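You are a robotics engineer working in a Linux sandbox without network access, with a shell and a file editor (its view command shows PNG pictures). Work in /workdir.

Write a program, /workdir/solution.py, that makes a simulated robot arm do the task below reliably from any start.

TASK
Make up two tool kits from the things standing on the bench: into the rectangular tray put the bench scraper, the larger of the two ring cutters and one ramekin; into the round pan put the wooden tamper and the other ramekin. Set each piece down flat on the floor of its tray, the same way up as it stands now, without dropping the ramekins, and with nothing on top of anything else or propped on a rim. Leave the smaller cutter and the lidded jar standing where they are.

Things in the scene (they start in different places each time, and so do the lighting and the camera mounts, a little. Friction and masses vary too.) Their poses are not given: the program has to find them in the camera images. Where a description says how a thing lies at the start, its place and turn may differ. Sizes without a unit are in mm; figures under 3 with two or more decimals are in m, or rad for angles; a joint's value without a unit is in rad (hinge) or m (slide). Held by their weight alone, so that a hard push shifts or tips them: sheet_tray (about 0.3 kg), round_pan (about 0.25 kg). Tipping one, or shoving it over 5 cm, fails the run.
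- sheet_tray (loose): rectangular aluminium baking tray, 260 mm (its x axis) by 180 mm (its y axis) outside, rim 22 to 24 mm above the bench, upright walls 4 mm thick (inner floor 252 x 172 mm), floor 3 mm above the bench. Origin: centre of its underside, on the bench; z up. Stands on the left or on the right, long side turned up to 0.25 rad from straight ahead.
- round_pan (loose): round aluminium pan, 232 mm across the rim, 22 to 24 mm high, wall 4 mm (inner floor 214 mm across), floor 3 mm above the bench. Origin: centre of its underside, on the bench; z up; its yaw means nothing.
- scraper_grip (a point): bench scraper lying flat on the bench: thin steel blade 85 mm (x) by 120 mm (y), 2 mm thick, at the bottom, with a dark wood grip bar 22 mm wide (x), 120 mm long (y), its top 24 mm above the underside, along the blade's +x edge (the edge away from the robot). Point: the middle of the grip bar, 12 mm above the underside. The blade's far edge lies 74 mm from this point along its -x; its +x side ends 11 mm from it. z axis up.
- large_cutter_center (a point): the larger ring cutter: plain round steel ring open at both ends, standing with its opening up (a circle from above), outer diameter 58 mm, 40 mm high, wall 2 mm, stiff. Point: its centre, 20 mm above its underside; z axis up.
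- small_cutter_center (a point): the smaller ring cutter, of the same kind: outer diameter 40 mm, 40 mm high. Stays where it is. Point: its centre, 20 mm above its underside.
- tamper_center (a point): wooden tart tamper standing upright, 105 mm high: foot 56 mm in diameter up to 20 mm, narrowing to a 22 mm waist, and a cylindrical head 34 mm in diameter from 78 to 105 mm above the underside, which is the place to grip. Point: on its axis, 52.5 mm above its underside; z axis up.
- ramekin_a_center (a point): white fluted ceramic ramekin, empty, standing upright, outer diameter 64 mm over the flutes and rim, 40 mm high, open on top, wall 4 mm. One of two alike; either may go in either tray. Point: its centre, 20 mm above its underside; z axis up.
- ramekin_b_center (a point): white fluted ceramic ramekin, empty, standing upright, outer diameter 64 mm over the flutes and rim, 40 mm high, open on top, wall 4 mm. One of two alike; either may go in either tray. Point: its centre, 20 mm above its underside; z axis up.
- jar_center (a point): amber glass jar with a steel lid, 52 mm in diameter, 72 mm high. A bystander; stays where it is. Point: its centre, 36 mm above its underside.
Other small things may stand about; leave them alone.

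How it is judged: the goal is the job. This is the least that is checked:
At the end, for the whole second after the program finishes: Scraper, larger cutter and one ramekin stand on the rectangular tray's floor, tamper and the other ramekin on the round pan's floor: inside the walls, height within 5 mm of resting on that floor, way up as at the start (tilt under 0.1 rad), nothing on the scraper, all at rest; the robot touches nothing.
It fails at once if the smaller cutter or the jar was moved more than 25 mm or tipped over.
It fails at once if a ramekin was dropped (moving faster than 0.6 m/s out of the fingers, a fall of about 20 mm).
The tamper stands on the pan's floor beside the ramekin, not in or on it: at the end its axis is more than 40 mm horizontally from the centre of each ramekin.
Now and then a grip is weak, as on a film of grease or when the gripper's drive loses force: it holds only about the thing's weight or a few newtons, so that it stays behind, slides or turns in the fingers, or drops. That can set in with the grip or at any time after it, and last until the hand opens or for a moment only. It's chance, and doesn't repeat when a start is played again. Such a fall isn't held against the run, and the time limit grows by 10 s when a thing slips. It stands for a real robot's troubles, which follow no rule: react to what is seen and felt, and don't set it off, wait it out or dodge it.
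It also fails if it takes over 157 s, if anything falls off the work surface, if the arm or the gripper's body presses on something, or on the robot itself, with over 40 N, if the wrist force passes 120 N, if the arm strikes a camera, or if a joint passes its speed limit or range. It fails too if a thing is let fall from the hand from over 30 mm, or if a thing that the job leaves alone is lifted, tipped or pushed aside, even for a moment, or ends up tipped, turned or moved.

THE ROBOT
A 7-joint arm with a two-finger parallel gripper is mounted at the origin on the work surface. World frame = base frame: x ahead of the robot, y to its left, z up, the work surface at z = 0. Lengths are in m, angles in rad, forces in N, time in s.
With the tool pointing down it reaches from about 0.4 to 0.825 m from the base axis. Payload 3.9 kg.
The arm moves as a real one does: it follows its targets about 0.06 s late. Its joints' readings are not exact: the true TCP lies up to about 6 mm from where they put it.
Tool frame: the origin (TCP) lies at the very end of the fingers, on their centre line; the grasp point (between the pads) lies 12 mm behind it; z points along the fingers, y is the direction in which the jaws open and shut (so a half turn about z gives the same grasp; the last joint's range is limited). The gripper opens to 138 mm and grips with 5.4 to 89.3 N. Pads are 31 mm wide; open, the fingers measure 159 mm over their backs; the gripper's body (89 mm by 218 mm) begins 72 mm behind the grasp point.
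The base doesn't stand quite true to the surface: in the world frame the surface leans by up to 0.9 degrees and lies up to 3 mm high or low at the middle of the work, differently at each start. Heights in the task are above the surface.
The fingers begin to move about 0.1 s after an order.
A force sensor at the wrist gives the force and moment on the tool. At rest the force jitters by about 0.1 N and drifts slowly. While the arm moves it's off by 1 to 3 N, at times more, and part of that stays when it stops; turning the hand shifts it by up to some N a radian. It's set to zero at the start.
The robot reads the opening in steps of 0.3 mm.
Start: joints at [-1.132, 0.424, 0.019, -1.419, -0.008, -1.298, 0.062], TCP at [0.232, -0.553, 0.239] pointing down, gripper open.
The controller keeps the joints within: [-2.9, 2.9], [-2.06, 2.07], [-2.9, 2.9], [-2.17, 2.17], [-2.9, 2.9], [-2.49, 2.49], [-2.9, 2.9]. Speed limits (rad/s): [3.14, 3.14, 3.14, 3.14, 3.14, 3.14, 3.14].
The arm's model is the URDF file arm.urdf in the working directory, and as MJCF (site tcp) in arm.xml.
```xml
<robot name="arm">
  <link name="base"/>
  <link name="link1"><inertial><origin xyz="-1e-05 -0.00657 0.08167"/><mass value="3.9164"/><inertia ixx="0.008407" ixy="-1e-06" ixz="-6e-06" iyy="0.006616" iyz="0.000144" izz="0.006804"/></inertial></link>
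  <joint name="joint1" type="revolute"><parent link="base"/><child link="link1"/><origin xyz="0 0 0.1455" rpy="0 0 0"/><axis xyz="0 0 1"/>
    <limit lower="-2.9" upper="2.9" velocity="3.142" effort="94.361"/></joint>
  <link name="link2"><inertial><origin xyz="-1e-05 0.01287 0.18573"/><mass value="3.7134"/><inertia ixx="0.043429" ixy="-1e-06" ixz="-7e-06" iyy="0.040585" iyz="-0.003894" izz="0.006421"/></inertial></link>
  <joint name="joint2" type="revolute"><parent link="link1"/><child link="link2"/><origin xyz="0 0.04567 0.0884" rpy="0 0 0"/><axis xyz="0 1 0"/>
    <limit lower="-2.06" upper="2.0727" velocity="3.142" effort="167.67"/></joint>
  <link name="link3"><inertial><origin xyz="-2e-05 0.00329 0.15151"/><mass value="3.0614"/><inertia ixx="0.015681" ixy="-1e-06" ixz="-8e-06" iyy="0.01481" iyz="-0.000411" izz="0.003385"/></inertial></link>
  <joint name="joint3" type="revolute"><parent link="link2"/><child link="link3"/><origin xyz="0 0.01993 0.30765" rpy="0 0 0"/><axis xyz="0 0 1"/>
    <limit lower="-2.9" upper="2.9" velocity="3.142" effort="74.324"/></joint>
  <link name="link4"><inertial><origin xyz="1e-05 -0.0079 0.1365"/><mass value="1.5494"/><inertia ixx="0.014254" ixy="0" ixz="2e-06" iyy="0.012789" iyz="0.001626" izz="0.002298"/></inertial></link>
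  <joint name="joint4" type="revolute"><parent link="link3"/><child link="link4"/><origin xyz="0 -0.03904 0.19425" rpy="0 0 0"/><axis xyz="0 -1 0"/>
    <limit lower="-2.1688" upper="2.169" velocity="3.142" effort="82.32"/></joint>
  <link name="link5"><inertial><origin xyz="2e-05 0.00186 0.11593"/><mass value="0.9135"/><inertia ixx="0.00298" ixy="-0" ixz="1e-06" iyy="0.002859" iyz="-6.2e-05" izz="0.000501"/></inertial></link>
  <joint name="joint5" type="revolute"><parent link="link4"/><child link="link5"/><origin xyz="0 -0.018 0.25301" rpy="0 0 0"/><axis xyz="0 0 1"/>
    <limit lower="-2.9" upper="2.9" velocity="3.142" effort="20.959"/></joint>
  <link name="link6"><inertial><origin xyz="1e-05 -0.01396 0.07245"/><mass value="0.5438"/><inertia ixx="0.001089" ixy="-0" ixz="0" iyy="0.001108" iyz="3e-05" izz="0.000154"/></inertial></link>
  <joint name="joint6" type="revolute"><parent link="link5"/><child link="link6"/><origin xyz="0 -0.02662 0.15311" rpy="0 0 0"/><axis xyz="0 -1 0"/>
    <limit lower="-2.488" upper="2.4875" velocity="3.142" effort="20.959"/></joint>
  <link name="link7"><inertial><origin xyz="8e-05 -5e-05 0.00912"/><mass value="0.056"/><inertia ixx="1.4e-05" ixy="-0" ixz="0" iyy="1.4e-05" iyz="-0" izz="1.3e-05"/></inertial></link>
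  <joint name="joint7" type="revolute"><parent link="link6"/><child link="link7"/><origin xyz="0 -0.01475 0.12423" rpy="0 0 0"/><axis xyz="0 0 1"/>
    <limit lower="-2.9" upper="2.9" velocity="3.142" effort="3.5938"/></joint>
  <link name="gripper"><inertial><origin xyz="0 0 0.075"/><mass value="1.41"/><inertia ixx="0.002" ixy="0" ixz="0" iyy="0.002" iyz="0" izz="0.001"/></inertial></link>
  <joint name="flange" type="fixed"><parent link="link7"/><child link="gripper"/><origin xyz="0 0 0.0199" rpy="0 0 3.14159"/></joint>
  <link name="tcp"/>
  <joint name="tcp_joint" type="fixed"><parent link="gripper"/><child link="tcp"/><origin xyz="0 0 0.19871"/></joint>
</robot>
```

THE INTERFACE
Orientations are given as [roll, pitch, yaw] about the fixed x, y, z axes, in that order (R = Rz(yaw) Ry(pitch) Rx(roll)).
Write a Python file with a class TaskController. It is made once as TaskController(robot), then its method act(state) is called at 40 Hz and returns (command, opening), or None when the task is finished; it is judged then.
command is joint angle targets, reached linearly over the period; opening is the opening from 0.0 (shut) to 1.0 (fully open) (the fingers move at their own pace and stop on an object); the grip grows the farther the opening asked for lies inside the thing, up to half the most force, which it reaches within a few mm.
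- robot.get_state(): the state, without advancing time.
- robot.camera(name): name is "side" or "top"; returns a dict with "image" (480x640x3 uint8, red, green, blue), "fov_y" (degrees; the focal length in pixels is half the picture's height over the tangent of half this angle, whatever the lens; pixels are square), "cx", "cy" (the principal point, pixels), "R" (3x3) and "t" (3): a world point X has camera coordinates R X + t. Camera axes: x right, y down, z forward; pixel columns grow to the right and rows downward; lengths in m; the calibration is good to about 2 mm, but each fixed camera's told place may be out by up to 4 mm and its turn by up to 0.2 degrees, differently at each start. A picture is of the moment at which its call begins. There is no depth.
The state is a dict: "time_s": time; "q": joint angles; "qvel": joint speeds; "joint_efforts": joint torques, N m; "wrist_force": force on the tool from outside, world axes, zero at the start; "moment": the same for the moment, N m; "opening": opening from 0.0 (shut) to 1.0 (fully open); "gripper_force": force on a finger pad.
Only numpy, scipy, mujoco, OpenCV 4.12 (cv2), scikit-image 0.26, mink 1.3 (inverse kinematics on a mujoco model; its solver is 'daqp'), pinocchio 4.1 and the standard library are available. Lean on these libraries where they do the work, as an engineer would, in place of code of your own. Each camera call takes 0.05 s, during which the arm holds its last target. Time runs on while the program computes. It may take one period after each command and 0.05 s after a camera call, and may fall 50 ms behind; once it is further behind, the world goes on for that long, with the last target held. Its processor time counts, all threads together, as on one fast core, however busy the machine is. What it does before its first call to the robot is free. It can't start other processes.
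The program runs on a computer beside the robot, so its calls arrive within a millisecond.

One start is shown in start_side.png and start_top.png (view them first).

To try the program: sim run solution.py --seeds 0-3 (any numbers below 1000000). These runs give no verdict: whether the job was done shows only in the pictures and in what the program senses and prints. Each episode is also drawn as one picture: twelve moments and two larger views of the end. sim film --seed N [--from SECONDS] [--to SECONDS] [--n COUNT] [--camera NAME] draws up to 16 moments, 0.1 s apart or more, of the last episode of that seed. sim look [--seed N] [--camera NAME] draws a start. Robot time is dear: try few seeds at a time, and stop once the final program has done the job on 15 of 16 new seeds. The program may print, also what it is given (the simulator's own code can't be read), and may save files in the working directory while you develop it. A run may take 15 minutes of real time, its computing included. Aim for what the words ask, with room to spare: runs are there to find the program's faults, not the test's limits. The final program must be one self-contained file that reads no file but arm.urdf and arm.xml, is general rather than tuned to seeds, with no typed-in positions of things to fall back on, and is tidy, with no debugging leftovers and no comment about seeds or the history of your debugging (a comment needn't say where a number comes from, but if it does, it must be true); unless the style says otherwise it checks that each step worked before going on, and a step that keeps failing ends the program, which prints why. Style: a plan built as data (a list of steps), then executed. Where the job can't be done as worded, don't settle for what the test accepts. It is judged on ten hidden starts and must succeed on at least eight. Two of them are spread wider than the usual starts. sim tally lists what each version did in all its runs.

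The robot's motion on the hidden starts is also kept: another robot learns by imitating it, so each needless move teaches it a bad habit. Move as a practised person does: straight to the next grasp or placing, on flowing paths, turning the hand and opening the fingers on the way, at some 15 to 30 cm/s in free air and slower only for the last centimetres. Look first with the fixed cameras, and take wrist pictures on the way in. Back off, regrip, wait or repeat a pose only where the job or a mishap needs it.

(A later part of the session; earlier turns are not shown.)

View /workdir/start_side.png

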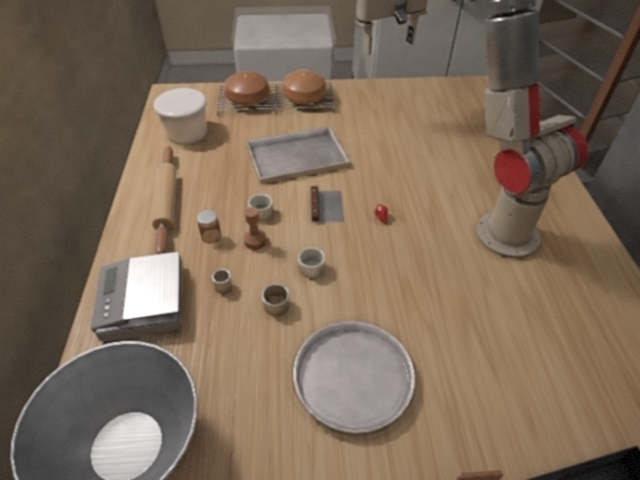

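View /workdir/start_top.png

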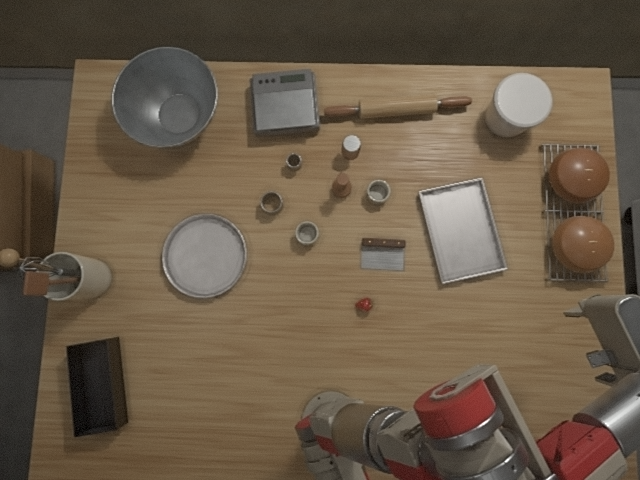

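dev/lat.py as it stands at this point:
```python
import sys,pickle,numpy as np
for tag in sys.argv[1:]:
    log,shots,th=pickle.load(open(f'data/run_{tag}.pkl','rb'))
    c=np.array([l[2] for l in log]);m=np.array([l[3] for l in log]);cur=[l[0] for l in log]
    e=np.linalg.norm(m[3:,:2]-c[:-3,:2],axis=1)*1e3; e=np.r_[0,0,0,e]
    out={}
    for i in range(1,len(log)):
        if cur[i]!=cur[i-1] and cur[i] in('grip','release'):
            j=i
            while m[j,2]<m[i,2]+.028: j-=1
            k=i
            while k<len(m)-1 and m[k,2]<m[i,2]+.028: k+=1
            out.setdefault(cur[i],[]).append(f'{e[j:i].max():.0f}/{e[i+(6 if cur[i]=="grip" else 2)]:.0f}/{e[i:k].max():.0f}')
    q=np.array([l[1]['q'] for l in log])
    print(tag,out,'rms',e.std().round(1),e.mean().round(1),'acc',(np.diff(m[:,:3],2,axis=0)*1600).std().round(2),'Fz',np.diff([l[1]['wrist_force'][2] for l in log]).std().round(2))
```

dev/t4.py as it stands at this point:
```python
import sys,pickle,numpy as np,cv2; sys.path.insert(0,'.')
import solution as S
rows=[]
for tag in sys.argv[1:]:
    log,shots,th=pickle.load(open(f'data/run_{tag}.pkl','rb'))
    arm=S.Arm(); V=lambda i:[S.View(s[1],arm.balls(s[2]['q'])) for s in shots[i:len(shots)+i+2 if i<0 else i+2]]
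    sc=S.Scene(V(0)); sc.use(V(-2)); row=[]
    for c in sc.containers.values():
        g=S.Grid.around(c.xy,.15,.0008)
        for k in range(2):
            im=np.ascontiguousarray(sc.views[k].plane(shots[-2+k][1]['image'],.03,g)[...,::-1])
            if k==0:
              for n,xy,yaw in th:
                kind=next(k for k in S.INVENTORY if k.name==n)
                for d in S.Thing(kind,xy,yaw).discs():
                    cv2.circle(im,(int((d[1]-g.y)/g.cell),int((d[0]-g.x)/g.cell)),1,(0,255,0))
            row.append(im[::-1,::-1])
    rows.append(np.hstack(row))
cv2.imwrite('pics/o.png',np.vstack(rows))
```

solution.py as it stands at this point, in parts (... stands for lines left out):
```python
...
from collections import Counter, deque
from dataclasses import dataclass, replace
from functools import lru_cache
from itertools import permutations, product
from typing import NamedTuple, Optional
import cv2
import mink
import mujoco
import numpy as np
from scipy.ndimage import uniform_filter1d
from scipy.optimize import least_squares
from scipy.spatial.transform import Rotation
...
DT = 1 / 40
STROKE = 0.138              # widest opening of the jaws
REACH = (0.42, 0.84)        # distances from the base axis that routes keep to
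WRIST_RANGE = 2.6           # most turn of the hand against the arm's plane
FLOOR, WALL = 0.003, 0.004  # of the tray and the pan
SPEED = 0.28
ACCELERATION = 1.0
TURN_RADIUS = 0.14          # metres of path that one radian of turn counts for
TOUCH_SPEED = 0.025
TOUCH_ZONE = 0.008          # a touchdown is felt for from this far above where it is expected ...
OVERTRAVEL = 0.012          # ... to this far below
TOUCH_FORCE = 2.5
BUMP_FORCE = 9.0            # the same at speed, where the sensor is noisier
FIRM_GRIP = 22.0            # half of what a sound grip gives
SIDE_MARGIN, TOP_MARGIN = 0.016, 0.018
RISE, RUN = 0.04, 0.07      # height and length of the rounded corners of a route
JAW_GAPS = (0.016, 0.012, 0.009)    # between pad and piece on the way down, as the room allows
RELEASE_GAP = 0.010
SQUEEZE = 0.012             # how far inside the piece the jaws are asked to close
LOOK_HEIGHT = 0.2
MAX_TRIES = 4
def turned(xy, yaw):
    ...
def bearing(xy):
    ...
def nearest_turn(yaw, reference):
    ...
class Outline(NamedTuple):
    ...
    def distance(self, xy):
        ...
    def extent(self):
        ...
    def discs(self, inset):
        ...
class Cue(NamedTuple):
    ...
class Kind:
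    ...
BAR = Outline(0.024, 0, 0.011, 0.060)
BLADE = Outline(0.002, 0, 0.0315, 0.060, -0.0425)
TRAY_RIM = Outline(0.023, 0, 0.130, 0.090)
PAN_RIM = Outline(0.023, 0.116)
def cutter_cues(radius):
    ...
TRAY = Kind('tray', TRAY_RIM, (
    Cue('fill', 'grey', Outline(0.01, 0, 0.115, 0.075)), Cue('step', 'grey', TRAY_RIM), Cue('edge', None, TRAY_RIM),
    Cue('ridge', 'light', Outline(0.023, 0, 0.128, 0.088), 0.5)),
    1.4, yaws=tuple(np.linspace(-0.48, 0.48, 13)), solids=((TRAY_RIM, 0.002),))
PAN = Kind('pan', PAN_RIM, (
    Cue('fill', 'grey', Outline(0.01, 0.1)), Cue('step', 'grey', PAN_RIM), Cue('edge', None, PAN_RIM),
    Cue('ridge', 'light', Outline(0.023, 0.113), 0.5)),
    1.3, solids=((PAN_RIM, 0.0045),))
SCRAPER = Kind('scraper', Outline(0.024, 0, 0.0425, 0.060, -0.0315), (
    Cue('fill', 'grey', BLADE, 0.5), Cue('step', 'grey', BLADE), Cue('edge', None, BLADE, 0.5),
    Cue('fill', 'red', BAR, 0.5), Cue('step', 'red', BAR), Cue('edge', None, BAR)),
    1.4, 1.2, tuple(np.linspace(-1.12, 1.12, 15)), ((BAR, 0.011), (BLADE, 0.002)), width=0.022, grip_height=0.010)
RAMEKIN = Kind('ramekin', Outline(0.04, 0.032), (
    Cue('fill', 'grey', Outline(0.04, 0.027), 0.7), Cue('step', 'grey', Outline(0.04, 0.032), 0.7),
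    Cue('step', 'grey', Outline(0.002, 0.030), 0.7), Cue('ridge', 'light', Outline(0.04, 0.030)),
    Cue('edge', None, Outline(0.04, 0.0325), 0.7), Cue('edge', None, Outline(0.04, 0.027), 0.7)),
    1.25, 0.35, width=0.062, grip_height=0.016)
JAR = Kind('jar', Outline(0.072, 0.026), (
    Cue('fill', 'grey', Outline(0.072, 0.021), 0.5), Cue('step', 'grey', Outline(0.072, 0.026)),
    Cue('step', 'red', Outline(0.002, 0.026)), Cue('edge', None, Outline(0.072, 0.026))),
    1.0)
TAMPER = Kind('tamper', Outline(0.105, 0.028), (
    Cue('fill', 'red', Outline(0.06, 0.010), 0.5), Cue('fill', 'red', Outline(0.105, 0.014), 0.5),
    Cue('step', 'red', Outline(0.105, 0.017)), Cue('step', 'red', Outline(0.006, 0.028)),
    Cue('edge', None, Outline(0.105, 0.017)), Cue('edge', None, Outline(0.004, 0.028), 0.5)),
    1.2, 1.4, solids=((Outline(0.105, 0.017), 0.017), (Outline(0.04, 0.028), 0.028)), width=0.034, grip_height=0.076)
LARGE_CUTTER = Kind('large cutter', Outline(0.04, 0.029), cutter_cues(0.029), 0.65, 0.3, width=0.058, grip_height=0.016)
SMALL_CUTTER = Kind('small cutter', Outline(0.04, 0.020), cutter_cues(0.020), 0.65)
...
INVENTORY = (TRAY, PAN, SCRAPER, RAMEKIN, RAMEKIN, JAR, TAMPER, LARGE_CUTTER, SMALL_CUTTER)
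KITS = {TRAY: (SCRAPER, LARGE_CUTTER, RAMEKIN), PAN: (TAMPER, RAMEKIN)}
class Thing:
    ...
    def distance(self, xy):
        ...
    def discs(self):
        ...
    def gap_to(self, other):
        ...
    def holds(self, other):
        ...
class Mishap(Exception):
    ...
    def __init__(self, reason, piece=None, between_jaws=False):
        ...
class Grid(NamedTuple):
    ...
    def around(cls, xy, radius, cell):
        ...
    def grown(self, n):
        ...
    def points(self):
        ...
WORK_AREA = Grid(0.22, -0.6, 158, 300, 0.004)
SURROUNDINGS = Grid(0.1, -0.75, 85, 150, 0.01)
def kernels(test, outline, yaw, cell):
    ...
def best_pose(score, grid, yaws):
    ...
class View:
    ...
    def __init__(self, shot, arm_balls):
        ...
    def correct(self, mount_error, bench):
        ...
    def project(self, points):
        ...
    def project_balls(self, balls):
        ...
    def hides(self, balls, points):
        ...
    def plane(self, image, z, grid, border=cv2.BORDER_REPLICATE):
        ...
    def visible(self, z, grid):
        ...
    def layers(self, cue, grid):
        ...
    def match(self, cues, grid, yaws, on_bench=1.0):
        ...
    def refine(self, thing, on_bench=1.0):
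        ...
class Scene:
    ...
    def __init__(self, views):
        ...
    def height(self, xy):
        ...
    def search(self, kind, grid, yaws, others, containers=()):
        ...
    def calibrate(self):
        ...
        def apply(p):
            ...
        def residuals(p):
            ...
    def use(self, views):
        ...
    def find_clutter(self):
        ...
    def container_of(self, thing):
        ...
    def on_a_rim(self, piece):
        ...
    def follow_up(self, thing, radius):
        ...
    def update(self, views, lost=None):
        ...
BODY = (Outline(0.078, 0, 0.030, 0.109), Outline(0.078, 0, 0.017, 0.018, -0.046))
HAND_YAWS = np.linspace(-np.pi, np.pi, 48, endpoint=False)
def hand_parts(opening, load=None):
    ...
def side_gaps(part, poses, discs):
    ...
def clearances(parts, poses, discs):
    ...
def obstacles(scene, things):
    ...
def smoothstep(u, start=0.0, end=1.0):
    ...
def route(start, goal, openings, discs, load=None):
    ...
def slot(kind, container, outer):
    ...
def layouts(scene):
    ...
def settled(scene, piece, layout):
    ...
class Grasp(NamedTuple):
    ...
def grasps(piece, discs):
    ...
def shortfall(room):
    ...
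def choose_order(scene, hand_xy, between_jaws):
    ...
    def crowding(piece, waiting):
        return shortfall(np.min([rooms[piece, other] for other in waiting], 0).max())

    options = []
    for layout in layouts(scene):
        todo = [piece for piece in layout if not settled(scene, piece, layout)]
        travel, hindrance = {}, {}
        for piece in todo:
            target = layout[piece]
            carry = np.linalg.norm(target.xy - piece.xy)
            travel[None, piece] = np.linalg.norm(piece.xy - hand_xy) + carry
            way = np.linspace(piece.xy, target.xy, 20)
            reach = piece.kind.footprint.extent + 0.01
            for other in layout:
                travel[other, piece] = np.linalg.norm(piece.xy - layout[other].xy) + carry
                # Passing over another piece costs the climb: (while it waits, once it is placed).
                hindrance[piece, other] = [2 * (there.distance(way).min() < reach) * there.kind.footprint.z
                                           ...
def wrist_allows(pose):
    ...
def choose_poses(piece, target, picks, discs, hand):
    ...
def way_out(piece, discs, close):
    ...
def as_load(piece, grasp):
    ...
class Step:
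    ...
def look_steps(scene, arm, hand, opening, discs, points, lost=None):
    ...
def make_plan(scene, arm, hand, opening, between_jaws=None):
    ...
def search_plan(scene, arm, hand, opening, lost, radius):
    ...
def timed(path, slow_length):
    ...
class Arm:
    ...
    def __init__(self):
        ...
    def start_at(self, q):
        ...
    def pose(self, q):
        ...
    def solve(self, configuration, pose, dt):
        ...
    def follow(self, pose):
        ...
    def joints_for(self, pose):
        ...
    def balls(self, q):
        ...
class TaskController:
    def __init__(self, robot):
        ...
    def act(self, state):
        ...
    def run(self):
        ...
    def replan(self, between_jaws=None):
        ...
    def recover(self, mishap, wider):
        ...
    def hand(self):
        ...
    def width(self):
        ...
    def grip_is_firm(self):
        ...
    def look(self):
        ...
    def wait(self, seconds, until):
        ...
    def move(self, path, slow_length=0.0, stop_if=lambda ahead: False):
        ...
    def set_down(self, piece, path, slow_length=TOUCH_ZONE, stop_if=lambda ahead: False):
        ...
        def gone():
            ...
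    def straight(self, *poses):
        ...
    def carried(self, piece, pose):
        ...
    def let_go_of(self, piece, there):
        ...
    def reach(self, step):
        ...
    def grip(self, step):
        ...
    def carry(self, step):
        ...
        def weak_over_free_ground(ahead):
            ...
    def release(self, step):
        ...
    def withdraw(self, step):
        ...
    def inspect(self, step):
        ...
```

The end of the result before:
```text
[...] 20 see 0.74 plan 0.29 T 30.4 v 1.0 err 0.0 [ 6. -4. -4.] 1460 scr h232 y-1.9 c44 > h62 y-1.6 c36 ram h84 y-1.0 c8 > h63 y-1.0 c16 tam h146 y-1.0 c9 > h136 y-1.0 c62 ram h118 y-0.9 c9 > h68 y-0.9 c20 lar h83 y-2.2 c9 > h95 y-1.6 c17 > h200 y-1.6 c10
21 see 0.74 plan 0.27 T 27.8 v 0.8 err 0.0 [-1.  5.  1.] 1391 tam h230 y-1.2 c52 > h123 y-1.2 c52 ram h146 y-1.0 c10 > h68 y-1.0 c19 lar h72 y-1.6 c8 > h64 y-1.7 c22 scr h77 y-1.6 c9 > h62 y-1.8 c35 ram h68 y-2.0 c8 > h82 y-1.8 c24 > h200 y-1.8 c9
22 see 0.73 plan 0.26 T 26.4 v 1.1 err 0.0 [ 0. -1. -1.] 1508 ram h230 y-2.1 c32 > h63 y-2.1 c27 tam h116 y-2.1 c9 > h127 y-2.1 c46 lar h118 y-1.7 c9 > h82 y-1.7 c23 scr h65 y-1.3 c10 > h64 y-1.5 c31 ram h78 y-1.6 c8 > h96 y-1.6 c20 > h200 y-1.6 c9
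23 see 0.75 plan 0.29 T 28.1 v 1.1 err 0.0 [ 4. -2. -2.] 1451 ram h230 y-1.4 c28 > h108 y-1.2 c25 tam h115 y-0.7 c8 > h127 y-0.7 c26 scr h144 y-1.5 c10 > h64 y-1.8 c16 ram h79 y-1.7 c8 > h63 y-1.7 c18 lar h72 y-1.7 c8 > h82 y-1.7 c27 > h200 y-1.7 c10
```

```bash
cd /workdir; sed -i 's/hindrance\[piece, other\] = \[2 \* (there/hindrance[piece, other] = [4 * (there/' solution.py; cat > dev/go.sh <<'E'
cat solution.py dev/wrap_tail.py $2 > dev/logged.py; sim run dev/logged.py --seeds $1 | tee dev/last.txt | grep -v "printed:"; T=$(grep TAG dev/last.txt | awk '{print $2}'); echo $T >> dev/tags.txt; python dev/lat.py $T; python dev/t4.py $T; sim tally | tail -2
E
sh dev/go.sh 2-5
```

View /workdir/pics/o.png

```text
seed 2: ran (33.42 s, 1.2 s of it while the program computed)
  peaks (forces smoothed over 0.04 s; joint_speed as a share of its limit): {'wrist_N': 6.39, 'joint_speed': 0.51}
    TAG b1e1df
      carry scraper t=7.7 dz=-2.7 w=21.9 F=45
      carry ramekin t=13.2 dz=-1.7 w=59.9 F=44
      carry ramekin t=19.3 dz=2.9 w=60.4 F=45
      carry tamper t=23.8 dz=0.5 w=33.0 F=45
      carry large cutter t=29.5 dz=-3.6 w=57.4 F=45
      seen scraper r=0.024 score 1.41 off [6.2 2.2]
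      seen ramekin r=0.024 score 1.91 off [4.1 1.5]
      seen ramekin r=0.024 score 1.78 off [7.6 1.6]
      seen tamper r=0.024 score 1.72 off [2.5 6.1]
      seen large cutter r=0.024 score 1.89 off [7.5 2.3]
    Both kits are made up.
seed 3: ran (31.87 s, 1.18 s of it while the program computed)
  peaks (forces smoothed over 0.04 s; joint_speed as a share of its limit): {'wrist_N': 7.37, 'joint_speed': 0.41}
    TAG 7f553e
      carry ramekin t=6.6 dz=-1.4 w=61.9 F=45
      carry scraper t=11.9 dz=3.1 w=21.9 F=45
      carry large cutter t=17.6 dz=2.5 w=56.6 F=45
      carry ramekin t=22.5 dz=1.7 w=62.2 F=45
      carry tamper t=28.2 dz=-2.4 w=33.2 F=45
      seen scraper r=0.024 score 1.47 off [-1.9 -7.7]
      seen ramekin r=0.024 score 2.36 off [ 0.3 -3.3]
      seen tamper r=0.024 score 1.50 off [2.2 1.4]
      seen large cutter r=0.024 score 2.51 off [-1.1 -4.4]
    Both kits are made up.
seed 4: ran (32.34 s, 1.17 s of it while the program computed)
  peaks (forces smoothed over 0.04 s; joint_speed as a share of its limit): {'wrist_N': 6.81, 'joint_speed': 0.53}
    TAG a28f73
      carry ramekin t=6.9 dz=2.0 w=60.2 F=21
      carry tamper t=12.8 dz=2.2 w=33.0 F=45
      carry scraper t=18.7 dz=1.0 w=21.9 F=45
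      carry large cutter t=23.5 dz=0.8 w=58.2 F=45
      carry ramekin t=28.4 dz=1.8 w=61.9 F=45
      seen scraper r=0.024 score 1.36 off [-3.2 -1. ]
      seen ramekin r=0.024 score 1.94 off [-2.  4.]
      seen tamper r=0.024 score 1.73 off [1.  4.3]
      seen large cutter r=0.024 score 2.31 off [-3.9  2.8]
    Both kits are made up.
seed 5: ran (34.59 s, 1.34 s of it while the program computed)
  peaks (forces smoothed over 0.04 s; joint_speed as a share of its limit): {'wrist_N': 8.95, 'joint_speed': 0.36}
    TAG 83bdfb
      carry scraper t=7.5 dz=0.9 w=21.9 F=45
      carry tamper t=13.9 dz=2.7 w=33.2 F=45
      carry ramekin t=18.8 dz=1.0 w=60.7 F=45
      carry ramekin t=24.5 dz=0.6 w=60.9 F=44
    28.1 s: the grip on the large cutter went weak
      carry large cutter t=31.0 dz=-0.7 w=56.6 F=45
      seen scraper r=0.024 score 1.59 off [-0.1  2.5]
      seen ramekin r=0.024 score 1.83 off [ 0.2 -2.1]
      seen ramekin r=0.024 score 1.75 off [-1.3  0.5]
      seen tamper r=0.024 score 1.82 off [-0.3 -1.5]
      seen large cutter r=0.024 score 1.86 off [-0.6  0.8]
    Both kits are made up.
seed 2 drawn, picture: /workdir/pics/film_34_2.png
seed 3 drawn, picture: /workdir/pics/film_34_3.png
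seed 4 drawn, picture: /workdir/pics/film_34_4.png
seed 5 drawn, picture: /workdir/pics/film_34_5.png
4 run
b1e1df {'grip': ['5/1/10', '7/1/9', '7/1/9', '8/2/7', '11/2/8'], 'release': ['5/0/7', '7/2/8', '3/1/6', '2/1/8', '8/2/7']} rms 2.9 4.0 acc 0.47 Fz 0.9
7f553e {'grip': ['6/1/6', '5/2/10', '5/1/7', '5/1/8', '5/1/7'], 'release': ['4/1/8', '5/4/6', '4/3/7', '5/2/7', '4/2/8']} rms 2.3 3.9 acc 0.43 Fz 0.88
a28f73 {'grip': ['5/1/10', '6/3/10', '6/2/8', '5/1/8', '7/1/8'], 'release': ['5/1/7', '4/1/8', '5/1/7', '8/3/7', '5/1/7']} rms 2.4 3.7 acc 0.43 Fz 0.84
83bdfb {'grip': ['6/1/6', '3/1/6', '8/1/7', '8/1/5', '4/0/6', '6/2/5'], 'release': ['7/2/2', '4/1/8', '3/1/7', '8/2/7', '5/2/7']} rms 2.5 3.2 acc 0.43 Fz 0.98
version 6, dev/logged.py: 4 runs, on seeds 2-5; peak wrist force 9 N, highest fall 0 mm, largest shift of a thing to be left alone 0 mm
The program as it stands hasn't run.
```

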